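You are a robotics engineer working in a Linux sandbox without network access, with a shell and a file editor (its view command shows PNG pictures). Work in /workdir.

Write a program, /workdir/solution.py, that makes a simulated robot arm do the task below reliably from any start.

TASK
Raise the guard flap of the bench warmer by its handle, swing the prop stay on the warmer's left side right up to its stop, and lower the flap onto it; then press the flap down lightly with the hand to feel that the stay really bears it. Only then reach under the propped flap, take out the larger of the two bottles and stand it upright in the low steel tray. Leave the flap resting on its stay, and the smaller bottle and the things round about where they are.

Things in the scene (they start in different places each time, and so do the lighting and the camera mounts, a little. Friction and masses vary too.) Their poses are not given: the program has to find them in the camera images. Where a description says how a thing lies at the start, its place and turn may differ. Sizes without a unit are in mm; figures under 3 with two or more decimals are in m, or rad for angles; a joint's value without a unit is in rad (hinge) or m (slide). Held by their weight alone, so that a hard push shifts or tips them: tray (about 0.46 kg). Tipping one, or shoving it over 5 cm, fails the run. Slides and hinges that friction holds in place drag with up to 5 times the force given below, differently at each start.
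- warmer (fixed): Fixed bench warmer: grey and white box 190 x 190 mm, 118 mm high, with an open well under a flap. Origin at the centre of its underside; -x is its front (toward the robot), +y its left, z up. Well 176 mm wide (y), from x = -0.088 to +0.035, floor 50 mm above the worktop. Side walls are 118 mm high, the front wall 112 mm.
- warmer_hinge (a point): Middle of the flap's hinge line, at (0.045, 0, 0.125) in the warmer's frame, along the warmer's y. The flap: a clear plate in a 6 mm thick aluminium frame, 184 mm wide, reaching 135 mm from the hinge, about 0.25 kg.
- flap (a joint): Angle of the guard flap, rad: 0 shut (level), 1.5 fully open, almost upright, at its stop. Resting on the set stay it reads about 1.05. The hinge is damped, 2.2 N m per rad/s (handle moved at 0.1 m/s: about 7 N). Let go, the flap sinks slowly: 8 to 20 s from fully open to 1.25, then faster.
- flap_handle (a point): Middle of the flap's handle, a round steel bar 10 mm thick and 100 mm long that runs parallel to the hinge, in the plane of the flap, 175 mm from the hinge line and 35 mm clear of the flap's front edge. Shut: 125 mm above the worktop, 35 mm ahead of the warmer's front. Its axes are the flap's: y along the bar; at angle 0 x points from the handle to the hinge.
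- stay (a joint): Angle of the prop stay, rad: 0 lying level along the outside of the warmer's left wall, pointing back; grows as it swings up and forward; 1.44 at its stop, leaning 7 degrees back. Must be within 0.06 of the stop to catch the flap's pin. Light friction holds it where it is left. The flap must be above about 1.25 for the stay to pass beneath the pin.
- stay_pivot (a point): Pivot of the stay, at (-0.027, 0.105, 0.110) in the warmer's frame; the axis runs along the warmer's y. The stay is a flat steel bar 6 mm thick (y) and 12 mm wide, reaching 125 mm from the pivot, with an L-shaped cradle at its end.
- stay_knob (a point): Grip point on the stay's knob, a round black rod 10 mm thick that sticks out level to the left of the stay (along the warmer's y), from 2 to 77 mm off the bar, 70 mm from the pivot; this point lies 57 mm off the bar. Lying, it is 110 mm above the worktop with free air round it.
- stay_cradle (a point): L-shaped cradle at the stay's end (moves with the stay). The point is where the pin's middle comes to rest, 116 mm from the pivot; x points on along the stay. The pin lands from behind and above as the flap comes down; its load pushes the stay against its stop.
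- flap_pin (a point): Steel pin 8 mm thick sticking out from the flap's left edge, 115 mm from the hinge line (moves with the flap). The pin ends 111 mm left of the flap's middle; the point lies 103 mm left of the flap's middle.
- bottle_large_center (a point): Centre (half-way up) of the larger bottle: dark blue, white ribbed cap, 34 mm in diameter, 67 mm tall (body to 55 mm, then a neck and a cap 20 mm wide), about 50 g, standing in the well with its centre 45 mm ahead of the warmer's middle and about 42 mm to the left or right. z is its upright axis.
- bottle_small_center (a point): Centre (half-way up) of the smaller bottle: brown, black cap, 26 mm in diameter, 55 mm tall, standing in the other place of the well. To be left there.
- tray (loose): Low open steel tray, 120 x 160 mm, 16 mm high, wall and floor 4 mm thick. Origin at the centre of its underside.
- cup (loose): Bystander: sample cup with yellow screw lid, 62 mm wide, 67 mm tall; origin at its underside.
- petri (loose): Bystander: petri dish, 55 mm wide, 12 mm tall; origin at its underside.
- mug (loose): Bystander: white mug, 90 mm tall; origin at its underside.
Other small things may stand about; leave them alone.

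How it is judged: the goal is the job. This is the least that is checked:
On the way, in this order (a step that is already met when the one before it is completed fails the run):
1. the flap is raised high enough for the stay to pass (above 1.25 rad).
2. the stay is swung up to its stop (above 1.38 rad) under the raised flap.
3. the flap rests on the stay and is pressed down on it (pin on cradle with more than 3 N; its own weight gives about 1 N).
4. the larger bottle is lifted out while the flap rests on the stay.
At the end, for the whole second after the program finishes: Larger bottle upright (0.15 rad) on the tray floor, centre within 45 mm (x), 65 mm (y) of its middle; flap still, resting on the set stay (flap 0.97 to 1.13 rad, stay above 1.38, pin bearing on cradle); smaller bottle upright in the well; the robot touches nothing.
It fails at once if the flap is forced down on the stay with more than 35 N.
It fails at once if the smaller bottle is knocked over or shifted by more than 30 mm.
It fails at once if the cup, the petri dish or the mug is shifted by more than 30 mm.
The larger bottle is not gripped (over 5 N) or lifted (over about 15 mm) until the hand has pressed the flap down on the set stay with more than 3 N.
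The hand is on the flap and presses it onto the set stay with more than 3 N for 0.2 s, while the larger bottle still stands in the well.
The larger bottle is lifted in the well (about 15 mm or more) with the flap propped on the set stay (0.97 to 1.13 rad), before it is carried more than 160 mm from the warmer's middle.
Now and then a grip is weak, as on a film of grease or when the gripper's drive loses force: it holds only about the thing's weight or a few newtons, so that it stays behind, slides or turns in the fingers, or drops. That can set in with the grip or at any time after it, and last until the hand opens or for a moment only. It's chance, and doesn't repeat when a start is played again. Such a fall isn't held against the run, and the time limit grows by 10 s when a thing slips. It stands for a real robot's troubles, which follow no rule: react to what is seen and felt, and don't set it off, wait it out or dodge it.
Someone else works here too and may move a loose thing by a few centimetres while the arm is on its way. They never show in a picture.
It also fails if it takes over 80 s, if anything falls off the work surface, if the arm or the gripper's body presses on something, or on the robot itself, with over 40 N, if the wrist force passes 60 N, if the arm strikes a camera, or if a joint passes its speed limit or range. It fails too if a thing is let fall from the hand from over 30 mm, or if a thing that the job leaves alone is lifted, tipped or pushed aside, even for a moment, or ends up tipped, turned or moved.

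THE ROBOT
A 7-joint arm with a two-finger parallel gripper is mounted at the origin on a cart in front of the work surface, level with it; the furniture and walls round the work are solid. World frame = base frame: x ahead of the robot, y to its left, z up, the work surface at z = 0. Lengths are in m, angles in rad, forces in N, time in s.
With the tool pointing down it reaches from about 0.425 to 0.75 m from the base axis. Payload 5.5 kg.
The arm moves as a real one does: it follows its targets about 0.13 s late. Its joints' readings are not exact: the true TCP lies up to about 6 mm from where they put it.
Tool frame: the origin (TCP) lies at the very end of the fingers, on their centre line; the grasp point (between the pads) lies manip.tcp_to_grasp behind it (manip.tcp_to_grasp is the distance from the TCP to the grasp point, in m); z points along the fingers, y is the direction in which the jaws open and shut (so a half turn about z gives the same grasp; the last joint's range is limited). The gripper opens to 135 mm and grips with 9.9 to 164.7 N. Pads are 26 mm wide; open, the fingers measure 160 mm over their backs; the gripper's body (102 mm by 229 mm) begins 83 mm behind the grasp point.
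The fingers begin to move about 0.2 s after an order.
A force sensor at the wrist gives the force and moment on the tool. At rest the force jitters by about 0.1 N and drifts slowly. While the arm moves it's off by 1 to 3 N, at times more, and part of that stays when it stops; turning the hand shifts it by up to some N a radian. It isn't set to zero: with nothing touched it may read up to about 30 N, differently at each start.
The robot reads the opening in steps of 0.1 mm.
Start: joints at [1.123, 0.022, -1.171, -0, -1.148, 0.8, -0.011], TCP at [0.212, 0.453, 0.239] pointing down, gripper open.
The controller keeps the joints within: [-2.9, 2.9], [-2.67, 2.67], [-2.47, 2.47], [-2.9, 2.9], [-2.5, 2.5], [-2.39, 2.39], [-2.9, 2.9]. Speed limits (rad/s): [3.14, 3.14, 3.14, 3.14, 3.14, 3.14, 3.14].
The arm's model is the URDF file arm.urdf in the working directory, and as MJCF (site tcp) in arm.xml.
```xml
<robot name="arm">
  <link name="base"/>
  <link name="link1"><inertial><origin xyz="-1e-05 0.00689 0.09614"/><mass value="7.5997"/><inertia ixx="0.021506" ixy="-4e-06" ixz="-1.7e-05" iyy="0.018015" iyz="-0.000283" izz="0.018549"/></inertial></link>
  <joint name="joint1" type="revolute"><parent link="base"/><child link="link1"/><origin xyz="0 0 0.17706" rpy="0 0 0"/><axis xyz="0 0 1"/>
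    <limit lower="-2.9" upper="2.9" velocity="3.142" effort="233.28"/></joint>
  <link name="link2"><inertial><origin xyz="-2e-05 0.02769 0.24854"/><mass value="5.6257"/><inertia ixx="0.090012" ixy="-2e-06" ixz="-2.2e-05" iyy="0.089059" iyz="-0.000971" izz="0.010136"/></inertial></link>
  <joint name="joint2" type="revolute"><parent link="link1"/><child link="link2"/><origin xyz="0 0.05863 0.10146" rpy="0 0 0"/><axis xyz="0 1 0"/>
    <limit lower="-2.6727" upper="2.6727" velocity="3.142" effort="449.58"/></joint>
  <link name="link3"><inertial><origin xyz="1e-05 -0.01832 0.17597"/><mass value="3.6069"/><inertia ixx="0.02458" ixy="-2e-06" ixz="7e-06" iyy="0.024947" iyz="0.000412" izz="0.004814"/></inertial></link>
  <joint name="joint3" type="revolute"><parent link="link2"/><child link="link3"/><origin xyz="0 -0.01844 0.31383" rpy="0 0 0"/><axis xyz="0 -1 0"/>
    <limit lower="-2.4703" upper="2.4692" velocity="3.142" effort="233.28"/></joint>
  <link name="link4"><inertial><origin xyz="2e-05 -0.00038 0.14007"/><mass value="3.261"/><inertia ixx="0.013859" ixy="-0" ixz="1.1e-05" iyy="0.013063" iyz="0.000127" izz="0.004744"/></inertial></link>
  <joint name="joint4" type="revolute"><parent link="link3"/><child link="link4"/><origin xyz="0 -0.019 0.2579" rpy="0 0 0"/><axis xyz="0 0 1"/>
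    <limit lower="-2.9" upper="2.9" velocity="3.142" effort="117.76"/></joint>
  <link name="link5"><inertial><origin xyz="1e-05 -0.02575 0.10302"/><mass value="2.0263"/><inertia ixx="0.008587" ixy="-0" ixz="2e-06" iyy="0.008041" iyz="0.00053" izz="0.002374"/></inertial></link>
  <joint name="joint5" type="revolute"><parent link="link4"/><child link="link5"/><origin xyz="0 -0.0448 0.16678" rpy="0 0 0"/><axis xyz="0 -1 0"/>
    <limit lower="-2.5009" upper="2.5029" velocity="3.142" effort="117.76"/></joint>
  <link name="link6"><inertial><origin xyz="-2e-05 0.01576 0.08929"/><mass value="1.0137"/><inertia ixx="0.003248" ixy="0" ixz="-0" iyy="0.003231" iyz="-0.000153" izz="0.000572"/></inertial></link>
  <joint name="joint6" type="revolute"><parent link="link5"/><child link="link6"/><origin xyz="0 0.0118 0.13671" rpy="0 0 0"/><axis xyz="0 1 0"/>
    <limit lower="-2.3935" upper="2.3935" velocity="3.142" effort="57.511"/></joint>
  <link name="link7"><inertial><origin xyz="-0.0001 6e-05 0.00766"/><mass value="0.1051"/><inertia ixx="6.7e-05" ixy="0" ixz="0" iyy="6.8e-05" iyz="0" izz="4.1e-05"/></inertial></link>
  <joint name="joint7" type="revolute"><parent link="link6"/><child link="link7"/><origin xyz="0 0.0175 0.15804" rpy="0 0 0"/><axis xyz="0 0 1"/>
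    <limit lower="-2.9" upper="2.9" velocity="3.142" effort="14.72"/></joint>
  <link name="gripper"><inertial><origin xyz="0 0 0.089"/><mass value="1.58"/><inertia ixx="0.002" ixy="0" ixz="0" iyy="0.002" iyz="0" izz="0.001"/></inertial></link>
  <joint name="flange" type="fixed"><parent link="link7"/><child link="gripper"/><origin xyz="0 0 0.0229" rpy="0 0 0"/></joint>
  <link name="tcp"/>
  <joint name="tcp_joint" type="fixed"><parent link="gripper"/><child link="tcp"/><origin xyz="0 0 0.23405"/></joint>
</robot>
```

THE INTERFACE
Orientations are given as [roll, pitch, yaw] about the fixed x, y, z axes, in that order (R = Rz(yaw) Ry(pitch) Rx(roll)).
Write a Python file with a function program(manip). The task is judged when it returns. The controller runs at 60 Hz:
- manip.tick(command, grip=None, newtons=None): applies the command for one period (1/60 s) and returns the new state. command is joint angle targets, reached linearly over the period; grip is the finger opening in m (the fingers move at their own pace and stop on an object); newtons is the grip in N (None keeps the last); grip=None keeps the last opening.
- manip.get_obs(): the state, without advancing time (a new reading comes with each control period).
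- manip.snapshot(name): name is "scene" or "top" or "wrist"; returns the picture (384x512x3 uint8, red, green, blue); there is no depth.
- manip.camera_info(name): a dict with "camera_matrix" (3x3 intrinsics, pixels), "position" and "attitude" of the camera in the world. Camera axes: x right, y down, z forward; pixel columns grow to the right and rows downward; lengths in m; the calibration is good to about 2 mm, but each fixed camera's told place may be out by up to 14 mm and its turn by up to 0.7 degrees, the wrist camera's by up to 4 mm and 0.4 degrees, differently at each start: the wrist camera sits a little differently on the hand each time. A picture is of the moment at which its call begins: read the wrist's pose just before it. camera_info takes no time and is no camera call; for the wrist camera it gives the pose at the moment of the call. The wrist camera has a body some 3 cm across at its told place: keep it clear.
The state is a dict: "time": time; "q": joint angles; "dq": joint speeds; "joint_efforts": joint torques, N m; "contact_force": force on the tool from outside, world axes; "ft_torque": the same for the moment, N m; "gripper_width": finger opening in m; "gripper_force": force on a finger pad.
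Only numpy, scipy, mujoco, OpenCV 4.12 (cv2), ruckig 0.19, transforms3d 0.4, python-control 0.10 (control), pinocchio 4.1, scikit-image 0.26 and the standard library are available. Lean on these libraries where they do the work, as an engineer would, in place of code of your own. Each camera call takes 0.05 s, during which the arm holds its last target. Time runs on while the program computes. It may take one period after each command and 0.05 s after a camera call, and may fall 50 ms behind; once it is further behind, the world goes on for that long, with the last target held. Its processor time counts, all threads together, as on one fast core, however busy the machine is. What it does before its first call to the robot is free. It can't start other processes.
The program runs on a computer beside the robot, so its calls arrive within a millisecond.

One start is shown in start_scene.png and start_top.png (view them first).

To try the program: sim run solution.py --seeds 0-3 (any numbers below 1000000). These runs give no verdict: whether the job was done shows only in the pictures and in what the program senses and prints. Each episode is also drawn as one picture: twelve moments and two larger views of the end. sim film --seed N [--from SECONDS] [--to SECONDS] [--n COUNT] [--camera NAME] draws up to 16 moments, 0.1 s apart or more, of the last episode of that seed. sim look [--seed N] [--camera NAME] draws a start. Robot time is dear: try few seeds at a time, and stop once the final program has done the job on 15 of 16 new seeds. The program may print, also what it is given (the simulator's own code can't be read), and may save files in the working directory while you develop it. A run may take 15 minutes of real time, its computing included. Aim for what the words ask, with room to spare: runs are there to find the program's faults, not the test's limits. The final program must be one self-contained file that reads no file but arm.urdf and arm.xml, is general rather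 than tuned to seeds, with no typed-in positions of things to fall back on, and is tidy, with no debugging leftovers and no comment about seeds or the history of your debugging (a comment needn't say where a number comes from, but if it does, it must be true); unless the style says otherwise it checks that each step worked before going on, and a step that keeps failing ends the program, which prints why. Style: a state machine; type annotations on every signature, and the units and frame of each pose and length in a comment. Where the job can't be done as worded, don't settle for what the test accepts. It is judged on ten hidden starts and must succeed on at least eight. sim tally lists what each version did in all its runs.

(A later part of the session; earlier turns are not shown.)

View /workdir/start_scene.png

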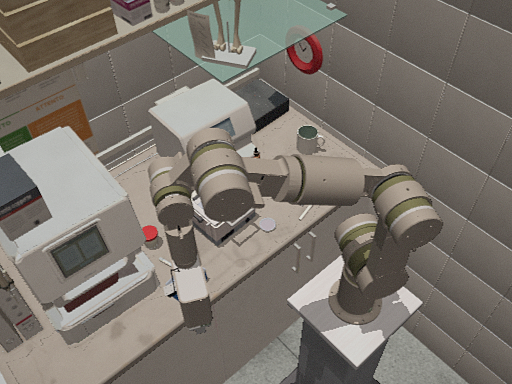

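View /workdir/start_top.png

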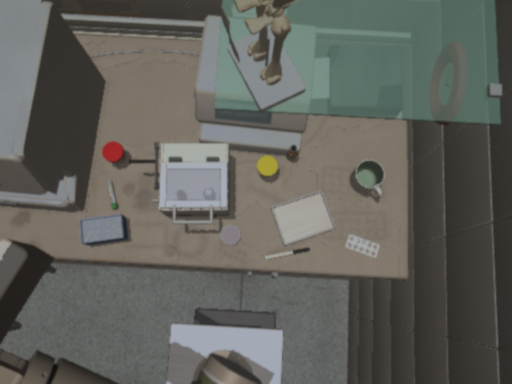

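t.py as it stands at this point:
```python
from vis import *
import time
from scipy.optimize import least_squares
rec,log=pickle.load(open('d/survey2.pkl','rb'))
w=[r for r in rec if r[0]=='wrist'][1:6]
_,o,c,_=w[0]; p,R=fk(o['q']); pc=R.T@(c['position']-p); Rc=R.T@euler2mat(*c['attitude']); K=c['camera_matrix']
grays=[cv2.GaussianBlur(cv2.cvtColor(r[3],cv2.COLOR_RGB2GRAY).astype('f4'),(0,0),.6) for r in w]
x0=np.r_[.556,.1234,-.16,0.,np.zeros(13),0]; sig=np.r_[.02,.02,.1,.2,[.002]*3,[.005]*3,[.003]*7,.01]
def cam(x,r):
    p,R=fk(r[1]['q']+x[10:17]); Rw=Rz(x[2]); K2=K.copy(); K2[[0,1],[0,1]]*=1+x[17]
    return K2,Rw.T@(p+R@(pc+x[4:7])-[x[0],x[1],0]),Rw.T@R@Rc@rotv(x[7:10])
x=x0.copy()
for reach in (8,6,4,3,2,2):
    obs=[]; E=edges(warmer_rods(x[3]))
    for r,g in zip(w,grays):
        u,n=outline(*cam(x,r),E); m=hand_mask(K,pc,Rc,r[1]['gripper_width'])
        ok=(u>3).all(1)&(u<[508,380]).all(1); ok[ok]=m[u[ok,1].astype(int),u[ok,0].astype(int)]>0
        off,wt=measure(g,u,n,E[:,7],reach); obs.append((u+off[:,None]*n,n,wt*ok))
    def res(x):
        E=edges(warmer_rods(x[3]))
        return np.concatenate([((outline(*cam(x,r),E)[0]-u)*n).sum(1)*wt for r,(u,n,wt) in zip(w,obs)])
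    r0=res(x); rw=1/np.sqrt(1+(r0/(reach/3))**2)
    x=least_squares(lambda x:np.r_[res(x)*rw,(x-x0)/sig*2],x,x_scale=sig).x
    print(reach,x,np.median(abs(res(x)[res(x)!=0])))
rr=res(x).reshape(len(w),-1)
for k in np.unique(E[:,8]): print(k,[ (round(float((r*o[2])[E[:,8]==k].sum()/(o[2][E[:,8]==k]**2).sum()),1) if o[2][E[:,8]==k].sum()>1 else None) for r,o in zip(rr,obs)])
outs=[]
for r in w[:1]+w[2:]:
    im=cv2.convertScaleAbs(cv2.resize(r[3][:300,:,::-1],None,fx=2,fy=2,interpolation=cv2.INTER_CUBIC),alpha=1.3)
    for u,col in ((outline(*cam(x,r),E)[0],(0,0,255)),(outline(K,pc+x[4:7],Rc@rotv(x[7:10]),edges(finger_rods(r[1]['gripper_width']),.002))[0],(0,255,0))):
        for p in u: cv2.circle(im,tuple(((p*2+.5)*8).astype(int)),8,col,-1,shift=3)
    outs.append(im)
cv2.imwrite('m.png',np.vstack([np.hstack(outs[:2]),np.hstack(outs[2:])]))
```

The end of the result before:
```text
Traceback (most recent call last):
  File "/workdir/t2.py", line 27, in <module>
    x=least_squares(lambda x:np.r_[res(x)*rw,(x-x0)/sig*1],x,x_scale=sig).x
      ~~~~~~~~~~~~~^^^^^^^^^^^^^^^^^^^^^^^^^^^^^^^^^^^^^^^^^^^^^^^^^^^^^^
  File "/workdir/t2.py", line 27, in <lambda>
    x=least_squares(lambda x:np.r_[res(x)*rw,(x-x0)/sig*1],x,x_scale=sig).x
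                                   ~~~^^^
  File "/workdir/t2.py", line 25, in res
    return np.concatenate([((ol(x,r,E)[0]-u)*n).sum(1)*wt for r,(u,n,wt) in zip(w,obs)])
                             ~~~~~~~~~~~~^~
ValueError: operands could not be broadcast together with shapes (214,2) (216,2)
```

```bash
cd /workdir; sed -i 's/,.111,s\*wy/,.112,s*wy/' t2.py; python t2.py
```

```text
2 [ 0.5542  0.1238 -0.1496  0.236   0.0016  0.0013 -0.0016  0.0061 -0.0063  0.004   0.      0.0035 -0.0014  0.0004  0.0014 -0.0028  0.0023 -0.0082] {'bx': 0.0447, 'bz': 0.1306, 'br': 0.0059, 'by0': 0.0346, 'by1': 0.0696, 'legr': 0.005, 'legy': 0.0502, 'wx0': -0.0706, 'wx1': 0.0188, 'wy': 0.0744, 'wz': 0.1273, 'k1': 0.0052, 'flap': 0.012, 'kr': 0.0704, 'hr': 0.0045} 0.30961326701459413
0.0 [-0.7, 0.7, 0.2, 0.0, 0.3]
0.5 [1.7, 0.5, 0.2, -0.1, -1.1]
1.5 [None, None, -0.2, -0.1, -0.0]
2.0 [None, None, -0.3, -0.4, -0.1]
2.5 [None, None, 0.4, 0.1, 0.7]
3.0 [-0.3, 0.1, 0.3, 0.4, None]
3.5 [0.5, -0.2, 0.4, -0.1, None]
4.0 [-0.4, -1.6, 0.8, -0.5, None]
4.5 [None, None, -0.4, 0.8, None]
5.5 [None, -0.2, -0.0, -0.1, None]
6.5 [0.1, 0.2, 0.2, -0.6, None]
7.5 [0.2, None, 0.4, 0.2, None]
8.5 [None, -0.1, -0.5, 0.3, None]
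9.0 [-0.8, 0.4, None, None, 0.1]
9.5 [0.1, 0.4, None, None, -0.1]
10.0 [None, None, 0.1, -0.9, 0.2]
10.5 [None, 1.0, -0.9, 0.2, -0.5]
11.5 [None, None, -0.3, -0.7, 0.7]
12.5 [0.0, -0.0, 0.2, 0.1, 0.2]
13.5 [None, 0.8, -0.6, 0.5, 0.3]
14.5 [None, None, -1.2, -1.2, 1.1]
15.5 [-0.5, 0.1, 0.3, -0.4, 0.2]
16.5 [0.3, 0.2, -0.4, -0.0, -0.1]
17.0 [-1.2, 0.3, None, None, -0.7]
17.5 [0.1, 1.1, None, None, -0.2]
```

```bash
cd /workdir; cat > s_head.py <<'E'
"""Prop the bench warmer's flap on its stay, then move the larger bottle into the tray.

Lengths are in m, angles in rad, forces in N and times in s throughout. Frames:
  world   the robot's base: x ahead, y left, z up, the worktop at z = 0
  warmer  origin under the warmer's middle: x to its back, y to its left, z up
  tool    origin at the finger tips: z along the fingers, y along the jaws, camera on +x
A pose is a 4x4 matrix.
"""
from __future__ import annotations

from collections import Counter
from collections.abc import Callable, Sequence
from dataclasses import dataclass
from enum import Enum, auto
from typing import Any

import cv2
import mujoco
import numpy as np
from scipy.ndimage import map_coordinates
from scipy.optimize import least_squares, minimize
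from transforms3d.euler import euler2mat

Array = np.ndarray
Vector = Sequence[float] | Array

TICK = 1 / 60  # s, control period


class StepFailed(Exception):
    """A step did not work; `resume` is the state that tries again, None if there is none."""

    def __init__(self, reason: str, resume: State | None = None) -> None:
        super().__init__(reason)
        self.resume = resume


# ------------------------------------------------------------------ geometry

def rotation(axis_angle: Vector) -> Array:
    """Rotation matrix of a rotation vector (rad)."""
    return cv2.Rodrigues(np.array(axis_angle, float))[0]


def pose(position: Vector = (0, 0, 0), attitude: Array = np.eye(3)) -> Array:
    """Pose from a position (m) and a rotation matrix, both in the parent frame."""
    result = np.eye(4)
    result[:3, :3], result[:3, 3] = attitude, position
    return result


def flat_pose(x: float, y: float, yaw: float) -> Array:
    """World pose of a frame that stands on the worktop at (x, y) m, turned by yaw rad."""
    return pose((x, y, 0), rotation((0, 0, yaw)))


def apply(frame: Array, points: Vector) -> Array:
    """Points (m) given in `frame`, expressed in its parent frame."""
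    return np.asarray(points) @ frame[:3, :3].T + frame[:3, 3]


def advanced(tool: Array, distance: float) -> Array:
    """The tool pose moved `distance` m along its fingers."""
    return tool @ pose((0, 0, distance))


def shifted(tool: Array, offset: Vector) -> Array:
    """The pose moved by `offset` (m, in its parent frame)."""
    return pose(offset) @ tool


def jaws_across(tilt: float) -> Array:
    """Tool attitude: fingers `tilt` rad ahead of straight down, jaws along y, camera below."""
    return rotation((0, np.pi - tilt, 0))


def jaws_along(tilt: float) -> Array:
    """Tool attitude: as jaws_across, but jaws in the xz plane and the camera on the right."""
    return jaws_across(tilt) @ rotation((0, 0, -np.pi / 2))


def ease(fraction: float) -> float:
    """Minimum-jerk progress from 0 to 1."""
    s = min(max(fraction, 0.0), 1.0)
    return s ** 3 * (10 - 15 * s + 6 * s * s)


@dataclass(frozen=True)
class Lever:
    """A part that turns about the warmer's y axis and is held by a round bar along that axis."""

    pivot: Array  # m, warmer frame
    heading: int  # sign of the x direction in which it points at angle 0
    radius: float  # m, from the pivot to the bar
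    grip_y: float  # m, from the pivot along the bar to where it is held
    stop: float  # rad, upper end of its travel
    attitude: Array  # tool attitude that holds it, warmer frame
    newtons: float  # N, grip force

    def outward(self, angle: float) -> Array:
        """Unit vector from the pivot to the bar, warmer frame."""
        return np.array([self.heading * np.cos(angle), 0, np.sin(angle)])

    def forward(self, angle: float) -> Array:
        """Unit vector along which the bar moves as the angle grows, warmer frame."""
        return self.outward(angle + np.pi / 2)

    def point(self, angle: float, radius: float, y: float = 0.0, above: float = 0.0) -> Array:
        """A point fixed to the part (m, warmer frame); `above` is m off the part's plane."""
        return self.pivot + radius * self.outward(angle) + above * self.forward(angle) + (0, y, 0)

    def grasp(self, angle: float) -> Array:
        """Tool pose (warmer frame) with the bar between the pads."""
        bar = self.point(angle, self.radius, self.grip_y)
        return advanced(pose(bar, self.attitude), BAR_DEPTH)


BAR = 0.010  # m, thickness of the handle and of the knob
BAR_DEPTH = 0.015  # m, from the finger tips back to a held bar
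FLAP = Lever(np.array([0.045, 0, 0.125]), -1, 0.175, 0.0, 1.5, jaws_along(0.58), 25.0)
# The hand leans a little outward on the knob, so that its body clears the flap's pin.
STAY = Lever(np.array([-0.027, 0.105, 0.110]), 1, 0.070, 0.064, 1.44,
             jaws_along(0.68) @ rotation((0, 0.09, 0)), 15.0)
FLAP_PROPPED = 1.05  # rad, flap resting on the stay

WELL_FLOOR = 0.050  # m above the worktop
WELL_RIM = 0.112  # m above the worktop, top of the front wall
WELL_FRONT, WELL_BACK, WELL_SIDE = -0.088, 0.035, 0.088  # m, warmer frame
TRAY_HALF = np.array([0.060, 0.080])  # m, tray frame
TRAY_RIM, TRAY_FLOOR = 0.016, 0.004  # m above the worktop
BOTTLE_RADIUS, BOTTLE_BODY, BOTTLE_HEIGHT, CAP_RADIUS = 0.017, 0.055, 0.067, 0.010  # m


# ------------------------------------------------------------------ the arm

class Kinematics:
    """The arm's model. Joint angles here are true angles, not readings."""

    # The spare freedom is used to bend joint 5 along with joint 3: POSTURE @ q is held.
    POSTURE = np.array([0, 0, -0.7, 0, 1, 0, 0])

    def __init__(self) -> None:
        self.model = mujoco.MjModel.from_xml_path("arm.xml")
        self.data = mujoco.MjData(self.model)
        self.site = self.model.site("tcp").id

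    def tool(self, q: Array) -> Array:
        """World pose of the tool."""
        self.data.qpos[:] = q
        mujoco.mj_kinematics(self.model, self.data)
        return pose(self.data.site_xpos[self.site], self.data.site_xmat[self.site].reshape(3, 3))

    def solve(self, goal: Array, q: Array) -> Array:
        """Joint angles near q that put the tool at the world pose `goal`."""
        jacobian = np.vstack([np.zeros((6, 7)), self.POSTURE])
        for _ in range(2):
            now = self.tool(q)
            mujoco.mj_comPos(self.model, self.data)
            mujoco.mj_jacSite(self.model, self.data, jacobian[:3], jacobian[3:6], self.site)
            turn = cv2.Rodrigues(goal[:3, :3] @ now[:3, :3].T)[0].ravel()
            q = q + np.linalg.solve(jacobian, np.r_[goal[:3, 3] - now[:3, 3], turn, 0])
        return q


class Arm:
    """Tool motions, the gripper and the wrist force, all in the world frame."""

    JOINT_RANGE = np.array([2.9, 2.67, 2.47, 2.9, 2.5, 2.39, 2.9]) - 0.02  # rad
    JOINT_SPEED = 2.6  # rad/s, never exceeded
    BUMP = 20.0  # N, a free move stops at this force

    def __init__(self, manip: Any, kinematics: Kinematics) -> None:
        self.manip, self.kinematics = manip, kinematics
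        self.state = manip.get_obs()
        self.command = np.array(self.state["q"])  # rad, as the joints read
        self.joint_error = np.zeros(7)  # rad, true angle minus reading
        self.force_zero = np.array(self.state["contact_force"])  # N, world axes
        self.force = np.zeros(3)  # N, world axes, smoothed, from outside on the tool
        self.opening, self.newtons = float(self.state["gripper_width"]), 20.0  # m, N

    @property
    def target(self) -> Array:
        """World pose to which the tool was last sent."""
        return self.kinematics.tool(self.command + self.joint_error)

    @property
    def width(self) -> float:
        """Measured finger opening, m."""
        return float(self.state["gripper_width"])

    def fingers(self, opening: float, newtons: float = 20.0) -> None:
        """Order a finger opening (m); the fingers follow during the next ticks."""
        self.opening, self.newtons = opening, newtons

    def tick(self, goal: Array | None = None) -> None:
        """One control period toward the world pose `goal`, or holding still."""
        if goal is not None:
            q = self.kinematics.solve(goal, self.command + self.joint_error) - self.joint_error
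            if np.any(np.abs(q) > self.JOINT_RANGE):
                raise StepFailed("the pose is beyond a joint's range")
            step = q - self.command
            self.command = self.command + step / max(1, np.abs(step).max() / (self.JOINT_SPEED * TICK))
        self.state = self.manip.tick(self.command, grip=self.opening, newtons=self.newtons)
        self.force += 0.4 * (self.state["contact_force"] - self.force_zero - self.force)

    def wait(self, seconds: float) -> None:
        for _ in range(round(seconds / TICK)):
            self.tick()

    def settle(self) -> None:
        """Wait until the joints have caught up with their targets."""
        for _ in range(40):
            self.tick()
            if np.abs(self.state["dq"]).max() < 0.015:
                return

    def tare(self) -> None:
        """Take the present wrist force as zero."""
        self.force_zero = self.force_zero + self.force
        self.force = np.zeros(3)

    def move(self, *goals: Array, speed: float = 0.3, overlap: float = 0.35,
             watch: Callable[[], None] | None = None) -> None:
        """Move through world poses on straight legs, each begun before the last one ends.

        `speed` (m/s) is the mean speed of a long leg. `watch` is called after every tick.
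        """
        start = last = self.target
        legs, end, span = [], 0.0, 0.0
        for goal in goals:
            offset = goal[:3, 3] - last[:3, 3]
            turn = cv2.Rodrigues(goal[:3, :3] @ last[:3, :3].T)[0].ravel()
            duration = 0.35 + max(np.linalg.norm(offset) / speed, np.linalg.norm(turn) / 1.1)
            begin = end - overlap * min(span, duration)
            legs.append((begin, duration, offset, turn))
            last, end, span = goal, begin + duration, duration
        for time in np.arange(TICK, end + TICK, TICK):
            position, attitude = start[:3, 3], start[:3, :3]
            for begin, duration, offset, turn in legs:
                progress = ease((time - begin) / duration)
                position = position + progress * offset
                attitude = rotation(progress * turn) @ attitude
            self.tick(pose(position, attitude))
            if np.linalg.norm(self.force) > self.BUMP:
                self.back_off()
                raise StepFailed("the hand bumped into something")
            if watch is not None:
                watch()

    def back_off(self) -> None:
        """Return to where the tool now is, and give way to the force on it by 5 mm."""
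        start = self.target
        goal = self.kinematics.tool(self.state["q"] + self.joint_error)
        offset = goal[:3, 3] - start[:3, 3] + 0.005 * self.force / np.linalg.norm(self.force)
        for fraction in np.linspace(0, 1, 6):
            self.tick(shifted(start, fraction * offset))
        self.settle()


E
cat > s_vis.py <<'E'
# ------------------------------------------------------------------ vision

@dataclass
class View:
    """A picture, with what is needed to relate it to the world."""

    image: Array  # RGB
    matrix: Array  # intrinsics, pixels
    camera: Array  # world pose of the camera
    clear: Array  # 1 where the hand does not hide the scene
    q: Array  # rad, joint readings
    width: float  # m, finger opening

    def __post_init__(self) -> None:
        self.smooth = cv2.GaussianBlur(self.image.astype(np.float32), (0, 0), 0.6)
        self.grey = cv2.cvtColor(self.smooth, cv2.COLOR_RGB2GRAY)

    def pixels(self, points: Vector) -> Array:
        """Where world points (m) appear."""
        return project(self.matrix, self.camera, points)

    def shows(self, pixels: Array) -> Array:
        """Which of the pixels lie in the picture and clear of the hand."""
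        return map_coordinates(self.clear, pixels.T[::-1], order=0) > 0


@dataclass(frozen=True)
class Rod:
    """A straight edge (radius 0) or a round bar with its two outlines; m, in a part's frame."""

    start: Vector
    end: Vector
    radius: float = 0.0
    dark: bool = False  # darker than whatever is behind it


def project(matrix: Array, camera: Array, points: Vector) -> Array:
    """Pixels of points (m) given in the same frame as the camera's pose."""
    rays = (np.asarray(points) - camera[:3, 3]) @ camera[:3, :3] @ matrix.T
    return rays[..., :2] / rays[..., 2:]


class Edges:
    """Sample points along the outlines of some rods."""

    def __init__(self, rods: Sequence[Rod], spacing: float = 0.006) -> None:
        rows = []
        for rod in rods:
            span = np.subtract(rod.end, rod.start)
            length = np.linalg.norm(span)
            along = np.linspace(0, 1, max(3, round(length / spacing)))[:, None]
            for side in (-1, 1) if rod.radius else (1,):
                shared = np.r_[span / length, side * rod.radius, side * rod.dark]
                rows.append(np.hstack([rod.start + along * span, np.tile(shared, (len(along), 1))]))
        table = np.vstack(rows)
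        self.points, self.axes = table[:, :3], table[:, 3:6]
        self.radii, self.polarity = table[:, 6:7], table[:, 7]

    def seen_from(self, matrix: Array, camera: Array) -> tuple[Array, Array]:
        """Pixels and image normals of the outline, for a camera pose in the rods' frame."""
        sideways = np.cross(self.axes, self.points - camera[:3, 3])
        points = self.points + self.radii * sideways / np.linalg.norm(sideways, axis=1, keepdims=True)
        pixels = project(matrix, camera, points)
        along = project(matrix, camera, points + 0.001 * self.axes) - pixels
        along /= np.linalg.norm(along, axis=1, keepdims=True)
        return pixels, along[:, ::-1] * (1, -1)

    def contrast(self, view: View, pixels: Array, normals: Array, steps: Array) -> Array:
        """Change of grey across the outline, at `steps` pixels along each normal."""
        along = normals[:, ::-1] * (-1, 1)
        spots = (pixels[:, None, None] + steps[:, None, None] * normals[:, None, None]
                 + np.array([[-1.5], [0], [1.5]]) * along[:, None, None])
        half = 0.5 * normals[:, None, None]
        ahead, behind = (map_coordinates(view.grey, np.moveaxis(p, -1, 0)[::-1], order=1, mode="nearest")
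                         for p in (spots + half, spots - half))
        change = (ahead - behind).mean(axis=2)
        polarity = self.polarity[:, None]
        return np.where(polarity == 0, np.abs(change), np.maximum(change * polarity, 0))

    def match(self, view: View, pixels: Array, normals: Array, reach: float) -> tuple[Array, Array]:
        """The image edge within `reach` pixels of each outline point, and a weight in 0..1."""
        steps = np.arange(-reach - 0.5, reach + 0.6, 0.5)
        contrast = self.contrast(view, pixels, normals, steps)
        before, middle, after = contrast[:, :-2], contrast[:, 1:-1], contrast[:, 2:]
        merit = ((middle >= before) & (middle > after)) * np.sqrt(middle)
        merit = merit * np.exp(-0.5 * (steps[1:-1] / reach) ** 2)
        best = np.arange(len(pixels)), merit.argmax(axis=1)
        bend = np.minimum(before[best] - 2 * middle[best] + after[best], -1e-6)
        distance = steps[1:-1][best[1]] + 0.25 * np.clip((before[best] - after[best]) / bend, -1, 1)
        weight = np.clip((middle[best] - 1.5) / 5, 0, 1) * (merit[best] > 0)
        return pixels + distance[:, None] * normals, weight


def finger_rods(width: float) -> list[Rod]:
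    """Outline of the fingers as the wrist camera sees them (tool frame)."""
    rods = []
    for side in (-1, 1):
        for (x0, y0, z0), (x1, y1, z1) in (
                ((0.0120, 0.0035, 0), (0.0120, 0.0090, 0)),
                ((0.0120, 0.0100, -0.004), (0.0120, 0.0120, -0.045)),
                ((-0.0110, 0.0003, -0.001), (0.0080, 0.0003, -0.001)),
                ((-0.0130, 0.0003, -0.004), (-0.0130, 0.0003, -0.030))):
            rods.append(Rod((x0, side * (width / 2 + y0), z0), (x1, side * (width / 2 + y1), z1)))
    return rods


def handle_rods(angle: float) -> list[Rod]:
    """The handle, its legs, the pin and the window of the flap (warmer frame)."""
    def at(radius: float, y: float, above: float = 0.0) -> Array:
        return FLAP.point(angle, radius, y, above)

    rods = [Rod(at(FLAP.radius, -0.04), at(FLAP.radius, 0.04), BAR / 2),
            Rod(at(0.115, 0.098), at(0.115, 0.109), 0.004)]
    for side in (-1, 1):
        rods += [Rod(at(0.145, side * 0.05), at(0.167, side * 0.05), BAR / 2),
                 Rod(at(0.030, side * 0.0745, 0.003), at(0.112, side * 0.0745, 0.003))]
    return rods + [Rod(at(r, -0.07, 0.003), at(r, 0.07, 0.003)) for r in (0.026, 0.116)]


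def knob_rods(angle: float) -> list[Rod]:
    """The stay's knob and its free end (warmer frame)."""
    return [Rod(STAY.point(angle, STAY.radius, 0.012), STAY.point(angle, STAY.radius, 0.075), BAR / 2, True),
            Rod(STAY.point(angle, STAY.radius - 0.002, 0.080), STAY.point(angle, STAY.radius + 0.002, 0.080))]


def housing_rods() -> list[Rod]:
    """The top of the housing behind the hinge, and the hinge's barrels (warmer frame)."""
    rods = [Rod((0.095, -0.085, 0.118), (0.095, 0.085, 0.118))]
    for side in (-1, 1):
        rods += [Rod((0.046, side * 0.095, 0.118), (0.090, side * 0.095, 0.118)),
                 Rod((0.045, side * 0.039, 0.130), (0.045, side * 0.067, 0.130), 0.006, True)]
        rods += [Rod((0.042, side * y, 0.130), (0.048, side * y, 0.130)) for y in (0.035, 0.070)]
    return rods


# Outlines from above, as rectangles (x0, y0, x1, y1) in m in each thing's own frame.
WARMER_PLAN = ((-0.095, -0.094, 0.092, 0.094), (-0.071, -0.075, 0.019, 0.075),
               (-0.135, -0.055, -0.125, 0.055), (0.039, 0.035, 0.051, 0.070),
               (0.039, -0.070, 0.051, -0.035))
TRAY_PLAN = ((*-TRAY_HALF, *TRAY_HALF), (*(0.004 - TRAY_HALF), *(TRAY_HALF - 0.004)))


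def find_plan(view: View, plan: Sequence[Vector], height: float, centre: Vector, reach: float,
              yaws: Array, cell: float = 0.002) -> tuple[Array, float]:
    """Search the level plane at `height` m for an outline, within `reach` m of `centre`.

    Returns its world (x, y, yaw) and the share of the outline that is backed by edges.
    """
    margin = int(np.abs(plan).max() / cell) + 2
    stencils = np.zeros((2, 2 * margin + 1, 2 * margin + 1), np.float32)
    for x0, y0, x1, y1 in np.round(np.array(plan) / cell).astype(int) + margin:
        stencils[0, y0:y1 + 1, (x0, x1)] = stencils[1, (y0, y1), x0:x1 + 1] = 1
    stencils /= stencils.sum()
    half = int(reach / cell) + margin
    shade = np.log(view.smooth + 10)
    to_pixels = view.matrix @ np.linalg.inv(view.camera)[:3]
    best = (-np.inf, np.zeros(3))
    for yaw in yaws:
        grid = flat_pose(centre[0], centre[1], yaw) @ np.array(
            [[cell, 0, -half * cell], [0, cell, -half * cell], [0, 0, height], [0, 0, 1]])
        flat, clear = (cv2.warpPerspective(layer, to_pixels @ grid, (2 * half + 1,) * 2,
                                           flags=cv2.INTER_LINEAR | cv2.WARP_INVERSE_MAP)
                       for layer in (shade, view.clear))
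        across = []
        for order, window in (((1, 0), (1, 5)), ((0, 1), (5, 1))):
            slope = np.abs(cv2.blur(cv2.Sobel(flat, -1, *order, scale=0.125), window))
            across.append(cv2.transform(slope, np.full((1, 3), 1 / 3)))
        score = 0
        for axis in (0, 1):
            excess = np.maximum(across[axis] - across[1 - axis], 0) * clear
            score = score + cv2.matchTemplate(excess / (excess + 0.02), stencils[axis], cv2.TM_CCORR)
        _, value, _, (column, row) = cv2.minMaxLoc(score)
        if value > best[0]:
            best = (value, np.r_[(grid @ (column + margin, row + margin, 1))[:2], yaw])
    return best[1], best[0]


def find_angle(view: View, warmer: Array, rods: Callable[[float], list[Rod]],
               angles: Array) -> tuple[float, float]:
    """The angle (rad) at which a lever's outline fits the picture best, and how well (0..1)."""
    camera = np.linalg.inv(warmer) @ view.camera
    scores = []
    for angle in angles:
        edges = Edges(rods(angle))
        pixels, normals = edges.seen_from(view.matrix, camera)
        contrast = edges.contrast(view, pixels, normals, np.array([-0.7, 0.7])).max(axis=1)
        shown = view.shows(pixels)
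        scores.append((shown * contrast / (contrast + 4)).sum() / (shown.sum() + 10))
    return float(angles[np.argmax(scores)]), max(scores)


class Eyes:
    """The cameras, and the calibration of the wrist camera and of the joints."""

    # Spread of the unknowns: warmer x, y (m) and yaw, stay, flap (rad), the camera's
    # shift (m) and turn (rad) on the hand, and the seven joint errors (rad).
    SPREAD = np.r_[0.02, 0.02, 0.1, 0.3, 0.02, [0.002] * 3, [0.005] * 3, [0.002] * 7]

    def __init__(self, arm: Arm) -> None:
        self.arm = arm
        tool = arm.kinematics.tool(arm.manip.get_obs()["q"])
        self.told_mount = np.linalg.inv(tool) @ self.told("wrist")[1]  # tool frame
        self.mount = self.told_mount  # tool frame, calibrated

    def told(self, name: str) -> tuple[Array, Array]:
        """A camera's intrinsics and its world pose as the robot reports them."""
        info = self.arm.manip.camera_info(name)
        return np.array(info["camera_matrix"]), pose(info["position"], euler2mat(*info["attitude"]))

    def look(self, name: str = "wrist") -> View:
        state = self.arm.manip.get_obs()
        matrix, camera = self.told(name)
        image = self.arm.manip.snapshot(name)
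        q, width = np.array(state["q"]), float(state["gripper_width"])
        clear = np.zeros(image.shape[:2], np.uint8)
        clear[3:-3, 3:-3] = 1
        if name == "wrist":
            camera = self.arm.kinematics.tool(q + self.arm.joint_error) @ self.mount
            clear[268:] = 0  # the gripper's body
            for side in (-1, 1):
                corners = [(x, side * (width / 2 + y), z) for x in (-0.016, 0.016)
                           for y, z in ((-0.003, 0.003), (0.014, 0.003), (-0.003, -0.09), (0.024, -0.09))]
                hull = cv2.convexHull(project(matrix, self.mount, corners).astype(np.int32))
                cv2.fillConvexPoly(clear, hull, 0)
        return View(image, matrix, camera, clear, q, width)

    def mount_of(self, unknowns: Array) -> Array:
        """Pose of the wrist camera in the tool frame."""
        return shifted(self.told_mount, unknowns[5:8]) @ pose(attitude=rotation(unknowns[8:11]))

    def calibrate(self, views: Sequence[View], guess: Array, stay: float) -> tuple[Array, float, float]:
        """Fit the warmer, the camera's mount and the joint errors to wrist views of the shut warmer.

        `guess` is the warmer's world (x, y, yaw). Returns the warmer's world pose, the stay's
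        angle (rad) and the share of the outline that lies within a pixel of an image edge.
        """
        fingers = [Edges(finger_rods(view.width), 0.003) for view in views]
        shapes: dict[tuple[float, float], Edges] = {}

        def outlines(x: Array) -> list[tuple[Edges, View, Array, Array]]:
            if (x[3], x[4]) not in shapes:
                shapes[x[3], x[4]] = Edges(housing_rods() + knob_rods(x[3]) + handle_rods(x[4]))
            shape, mount = shapes[x[3], x[4]], self.mount_of(x)
            from_world = np.linalg.inv(flat_pose(*x[:3]))
            parts = []
            for view, hand in zip(views, fingers):
                camera = from_world @ self.arm.kinematics.tool(view.q + x[11:]) @ mount
                parts += [(shape, view, *shape.seen_from(view.matrix, camera)),
                          (hand, view, *hand.seen_from(view.matrix, mount))]
            return parts

        def misses(x: Array) -> Array:
            return ((np.vstack([part[2] for part in outlines(x)]) - found) * normals).sum(axis=1)

        x = prior = np.r_[guess, stay, np.zeros(14)]
        for reach in (9.0, 6.0, 4.0, 3.0, 2.0, 2.0):
            matches = []
            for edges, view, pixels, across in outlines(x):
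                hit, weight = edges.match(view, pixels, across, reach)
                shown = np.ones(len(hit), bool) if edges in fingers else view.shows(pixels)
                matches.append((hit, across, weight * shown, shown))
            found, normals, weights, shown = map(np.concatenate, zip(*matches))
            robust = weights / np.sqrt(1 + (3 * misses(x) / reach) ** 2)
            x = least_squares(lambda z: np.r_[robust * misses(z), 2 * (z - prior) / self.SPREAD],
                              x, x_scale=self.SPREAD, method="trf", max_nfev=2).x
        self.mount, self.arm.joint_error = self.mount_of(x), x[11:]
        support = np.mean(((np.abs(misses(x)) < 1) & (weights > 0))[shown])
        return flat_pose(*x[:3]), float(x[3]), float(support)


E
cat s_head.py s_vis.py > lib.py; cat > t.py <<'E'
from lib import *
import pickle,time,glob
np.set_printoptions(precision=4,suppress=True,linewidth=150)
cv2.setNumThreads(1)
rec,log=pickle.load(open('d/survey2.pkl','rb'))
c=rec[0][2]; outs=[]
for s in range(100,171):
    im=cv2.imread(f'd/t{s}.png')[...,::-1].copy()
    v=View(im,c['camera_matrix'],pose(c['position'],euler2mat(*c['attitude'])),np.ones((384,512),np.uint8),None,0)
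    t=time.time(); a,sa=find_plan(v,WARMER_PLAN,.122,(.55,0),.3,np.arange(-.6,.61,.05),.003); t1=time.time()
    P=v.pixels(apply(flat_pose(*a),[(x,y,.12) for x,y in ((-.15,-.105),(.11,-.105),(.11,.2),(-.15,.2))])); cv2.fillConvexPoly(v.clear,P.astype(np.int32),0)
    b,sb=find_plan(v,TRAY_PLAN,.016,(.55,0),.3,np.arange(-1.57,1.57,.08),.003)
    print(s,a,round(sa,2),b,round(sb,2),round(t1-t,2),round(time.time()-t1,2))
    for q,pl,z in ((a,WARMER_PLAN[:1],.122),(b,TRAY_PLAN[:1],.016)):
        for x0,y0,x1,y1 in pl: cv2.polylines(im,[v.pixels(apply(flat_pose(*q),[(x0,y0,z),(x1,y0,z),(x1,y1,z),(x0,y1,z)])).round().astype(np.int32)],True,(255,0,0))
    outs.append(im[120:270,120:370,::-1])
outs.append(outs[0]*0)
cv2.imwrite('m.png',np.vstack([np.hstack(outs[i:i+8]) for i in range(0,72,8)]))
E
python t.py
```

View /workdir/m.png

```text
100 [ 0.5587  0.177  -0.1   ] 0.73 [ 0.5008 -0.1835  0.11  ] 0.59 0.12 0.16
101 [0.5668 0.145  0.05  ] 0.7 [ 0.4829 -0.2009 -0.05  ] 0.58 0.12 0.16
102 [ 0.5608  0.1376 -0.1   ] 0.7 [ 0.5068 -0.1029 -0.29  ] 0.65 0.12 0.16
103 [0.5482 0.1385 0.1   ] 0.73 [ 0.469  -0.2421 -0.37  ] 0.56 0.12 0.16
104 [ 0.6162  0.1428 -0.3   ] 0.61 [ 0.4739 -0.234  -0.29  ] 0.63 0.12 0.16
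105 [0.58  0.174 0.   ] 0.72 [0.2664 0.0485 0.03  ] 0.6 0.12 0.16
106 [ 0.5747  0.1339 -0.05  ] 0.63 [ 0.5017 -0.1843 -0.13  ] 0.58 0.12 0.16
107 [0.58  0.135 0.   ] 0.72 [ 0.4535 -0.2371 -0.21  ] 0.67 0.12 0.16
108 [ 0.6057  0.1387 -0.2   ] 0.72 [ 0.2661  0.0734 -0.13  ] 0.6 0.12 0.16
109 [ 0.5554  0.1743 -0.1   ] 0.69 [ 0.5095 -0.2196 -0.29  ] 0.67 0.12 0.15
110 [ 0.5805  0.1537 -0.1   ] 0.61 [ 0.4741 -0.105   0.11  ] 0.65 0.12 0.16
111 [0.5416 0.1077 0.05  ] 0.52 [ 0.4688 -0.1116  0.11  ] 0.63 0.12 0.16
112 [ 0.5522  0.1542 -0.25  ] 0.65 [ 0.4714 -0.1312  0.19  ] 0.55 0.12 0.15
113 [0.571 0.123 0.   ] 0.71 [ 0.4954 -0.1449  0.19  ] 0.62 0.1 0.14
114 [0.5833 0.1158 0.05  ] 0.66 [ 0.4429 -0.2513 -0.37  ] 0.65 0.1 0.14
115 [0.5818 0.1458 0.05  ] 0.64 [ 0.2531  0.0689 -0.05  ] 0.58 0.11 0.14
116 [ 0.5834  0.1876 -0.05  ] 0.63 [ 0.4766 -0.0783 -0.29  ] 0.61 0.11 0.14
117 [ 0.5876  0.1048 -0.1   ] 0.6 [ 0.5072 -0.1719 -0.21  ] 0.64 0.11 0.14
118 [ 0.5817  0.1894 -0.15  ] 0.71 [ 0.8748 -0.0843 -1.09  ] 0.55 0.11 0.15
119 [ 0.5686  0.1851 -0.1   ] 0.74 [ 0.4863 -0.1981 -0.21  ] 0.7 0.11 0.15
120 [0.5913 0.1342 0.05  ] 0.69 [ 0.4882 -0.2174 -0.37  ] 0.66 0.11 0.15
121 [0.5479 0.1544 0.15  ] 0.7 [ 0.8871 -0.0583  0.67  ] 0.51 0.11 0.15
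122 [ 0.5753  0.1459 -0.05  ] 0.69 [0.2542 0.0549 0.11  ] 0.57 0.11 0.15
123 [ 0.5951  0.1176 -0.15  ] 0.65 [ 0.5033 -0.1144 -0.29  ] 0.6 0.11 0.15
124 [ 0.5785  0.1488 -0.05  ] 0.71 [ 0.4664 -0.1136  0.03  ] 0.63 0.11 0.15
125 [0.601 0.162 0.   ] 0.66 [ 0.4846 -0.2211  0.03  ] 0.66 0.11 0.14
126 [0.5679 0.2029 0.15  ] 0.6 [ 0.4893 -0.2561  0.19  ] 0.66 0.11 0.14
127 [0.5656 0.1177 0.15  ] 0.59 [ 0.5163 -0.1335 -0.05  ] 0.66 0.11 0.14
128 [ 0.5909  0.1572 -0.05  ] 0.66 [0.2719 0.0667 0.03  ] 0.58 0.11 0.14
129 [0.5444 0.1335 0.2   ] 0.61 [ 0.5152 -0.174  -0.13  ] 0.69 0.11 0.14
130 [ 0.5839  0.1365 -0.05  ] 0.75 [ 0.5309 -0.1458 -0.13  ] 0.64 0.1 0.14
131 [ 0.5974  0.1434 -0.2   ] 0.74 [ 0.4819 -0.2503 -0.37  ] 0.72 0.1 0.14
132 [0.5768 0.1846 0.05  ] 0.65 [ 0.4885 -0.2165 -0.29  ] 0.65 0.11 0.14
133 [0.5696 0.1482 0.05  ] 0.66 [ 0.5023 -0.2383 -0.21  ] 0.57 0.11 0.15
134 [ 0.5896  0.1302 -0.05  ] 0.7 [ 0.8507 -0.1591  0.43  ] 0.52 0.11 0.15
135 [0.5915 0.1278 0.1   ] 0.66 [ 0.505  -0.1994  0.03  ] 0.6 0.11 0.14
136 [ 0.5682  0.1218 -0.1   ] 0.75 [ 0.4916 -0.2023 -0.21  ] 0.58 0.1 0.14
137 [0.5915 0.1312 0.05  ] 0.67 [ 0.4907 -0.2205 -0.21  ] 0.66 0.11 0.14
138 [0.5537 0.1765 0.15  ] 0.67 [ 0.8758 -0.1031  0.51  ] 0.53 0.11 0.14
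139 [ 0.5656  0.107  -0.2   ] 0.7 [ 0.8451 -0.1254  0.43  ] 0.53 0.11 0.14
140 [ 0.5867  0.1826 -0.15  ] 0.7 [ 0.4999 -0.1259 -0.29  ] 0.67 0.11 0.14
141 [ 0.5468  0.2084 -0.1   ] 0.71 [ 0.4425 -0.2164 -0.21  ] 0.69 0.1 0.14
142 [0.5378 0.1408 0.15  ] 0.69 [ 0.5121 -0.2138 -0.37  ] 0.67 0.1 0.14
143 [0.574  0.1814 0.05  ] 0.68 [ 0.4917 -0.0842 -0.05  ] 0.64 0.1 0.14
144 [ 0.5752  0.1267 -0.15  ] 0.7 [ 0.5041 -0.2428 -0.37  ] 0.56 0.1 0.14
145 [ 0.6016  0.1409 -0.15  ] 0.69 [ 0.4603 -0.1955 -0.29  ] 0.65 0.1 0.14
146 [ 0.5779  0.1368 -0.05  ] 0.74 [ 0.4661 -0.1149  0.11  ] 0.75 0.1 0.14
147 [0.548  0.1939 0.15  ] 0.71 [ 0.4883 -0.0382  0.43  ] 0.64 0.1 0.14
148 [ 0.6109  0.1265 -0.1   ] 0.72 [ 0.4868 -0.0894 -0.45  ] 0.7 0.1 0.14
149 [0.5593 0.1747 0.05  ] 0.69 [ 0.4835 -0.1445 -0.45  ] 0.62 0.09 0.12
150 [ 0.5637  0.1709 -0.15  ] 0.71 [ 0.4866 -0.2461 -0.05  ] 0.62 0.09 0.12
151 [0.5857 0.1279 0.05  ] 0.55 [ 0.5122 -0.1064  0.35  ] 0.6 0.09 0.12
152 [ 0.5656  0.1314 -0.05  ] 0.64 [ 0.4909 -0.2008  0.19  ] 0.71 0.09 0.12
153 [0.5786 0.1657 0.1   ] 0.65 [ 0.4463 -0.232  -0.29  ] 0.66 0.09 0.12
154 [0.565 0.181 0.05 ] 0.6 [ 0.4976 -0.1928 -0.13  ] 0.7 0.09 0.13
155 [0.574 0.189 0.   ] 0.7 [ 0.4801 -0.175   0.27  ] 0.68 0.09 0.12
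156 [ 0.5467  0.1047 -0.2   ] 0.62 [ 0.4527 -0.2354 -0.13  ] 0.63 0.09 0.12
157 [ 0.5386  0.1928 -0.05  ] 0.72 [ 0.5457 -0.2658  0.27  ] 0.58 0.09 0.12
158 [ 0.586   0.1784 -0.05  ] 0.6 [ 0.8726 -0.1062  0.43  ] 0.56 0.09 0.12
159 [ 0.5839  0.137  -0.2   ] 0.71 [ 0.2529  0.0659 -0.05  ] 0.58 0.09 0.12
160 [0.553 0.15  0.   ] 0.69 [ 0.4653 -0.2599 -0.37  ] 0.61 0.09 0.12
161 [ 0.5599  0.189  -0.1   ] 0.71 [ 0.477 -0.213 -0.37 ] 0.71 0.1 0.13
162 [0.5503 0.1142 0.05  ] 0.6 [ 0.4647 -0.2127 -0.13  ] 0.6 0.09 0.13
163 [0.5687 0.1061 0.05  ] 0.75 [ 0.4684 -0.2906  0.19  ] 0.71 0.1 0.13
164 [ 0.5421  0.1424 -0.2   ] 0.65 [ 0.5045 -0.2689  0.35  ] 0.59 0.1 0.12
165 [0.5882 0.1606 0.1   ] 0.73 [ 0.2743  0.0739 -0.05  ] 0.56 0.09 0.12
166 [ 0.5914  0.1333 -0.15  ] 0.75 [ 0.5068 -0.142  -0.05  ] 0.66 0.09 0.12
167 [ 0.5516  0.1589 -0.2   ] 0.75 [ 0.4314 -0.2401 -0.29  ] 0.6 0.08 0.12
168 [0.5983 0.162  0.15  ] 0.59 [ 0.503  -0.2208 -0.13  ] 0.66 0.09 0.12
169 [0.5836 0.1699 0.05  ] 0.62 [ 0.4756 -0.1549  0.35  ] 0.62 0.09 0.12
170 [0.6002 0.1896 0.15  ] 0.57 [ 0.2714  0.074  -0.05  ] 0.59 0.09 0.12
```

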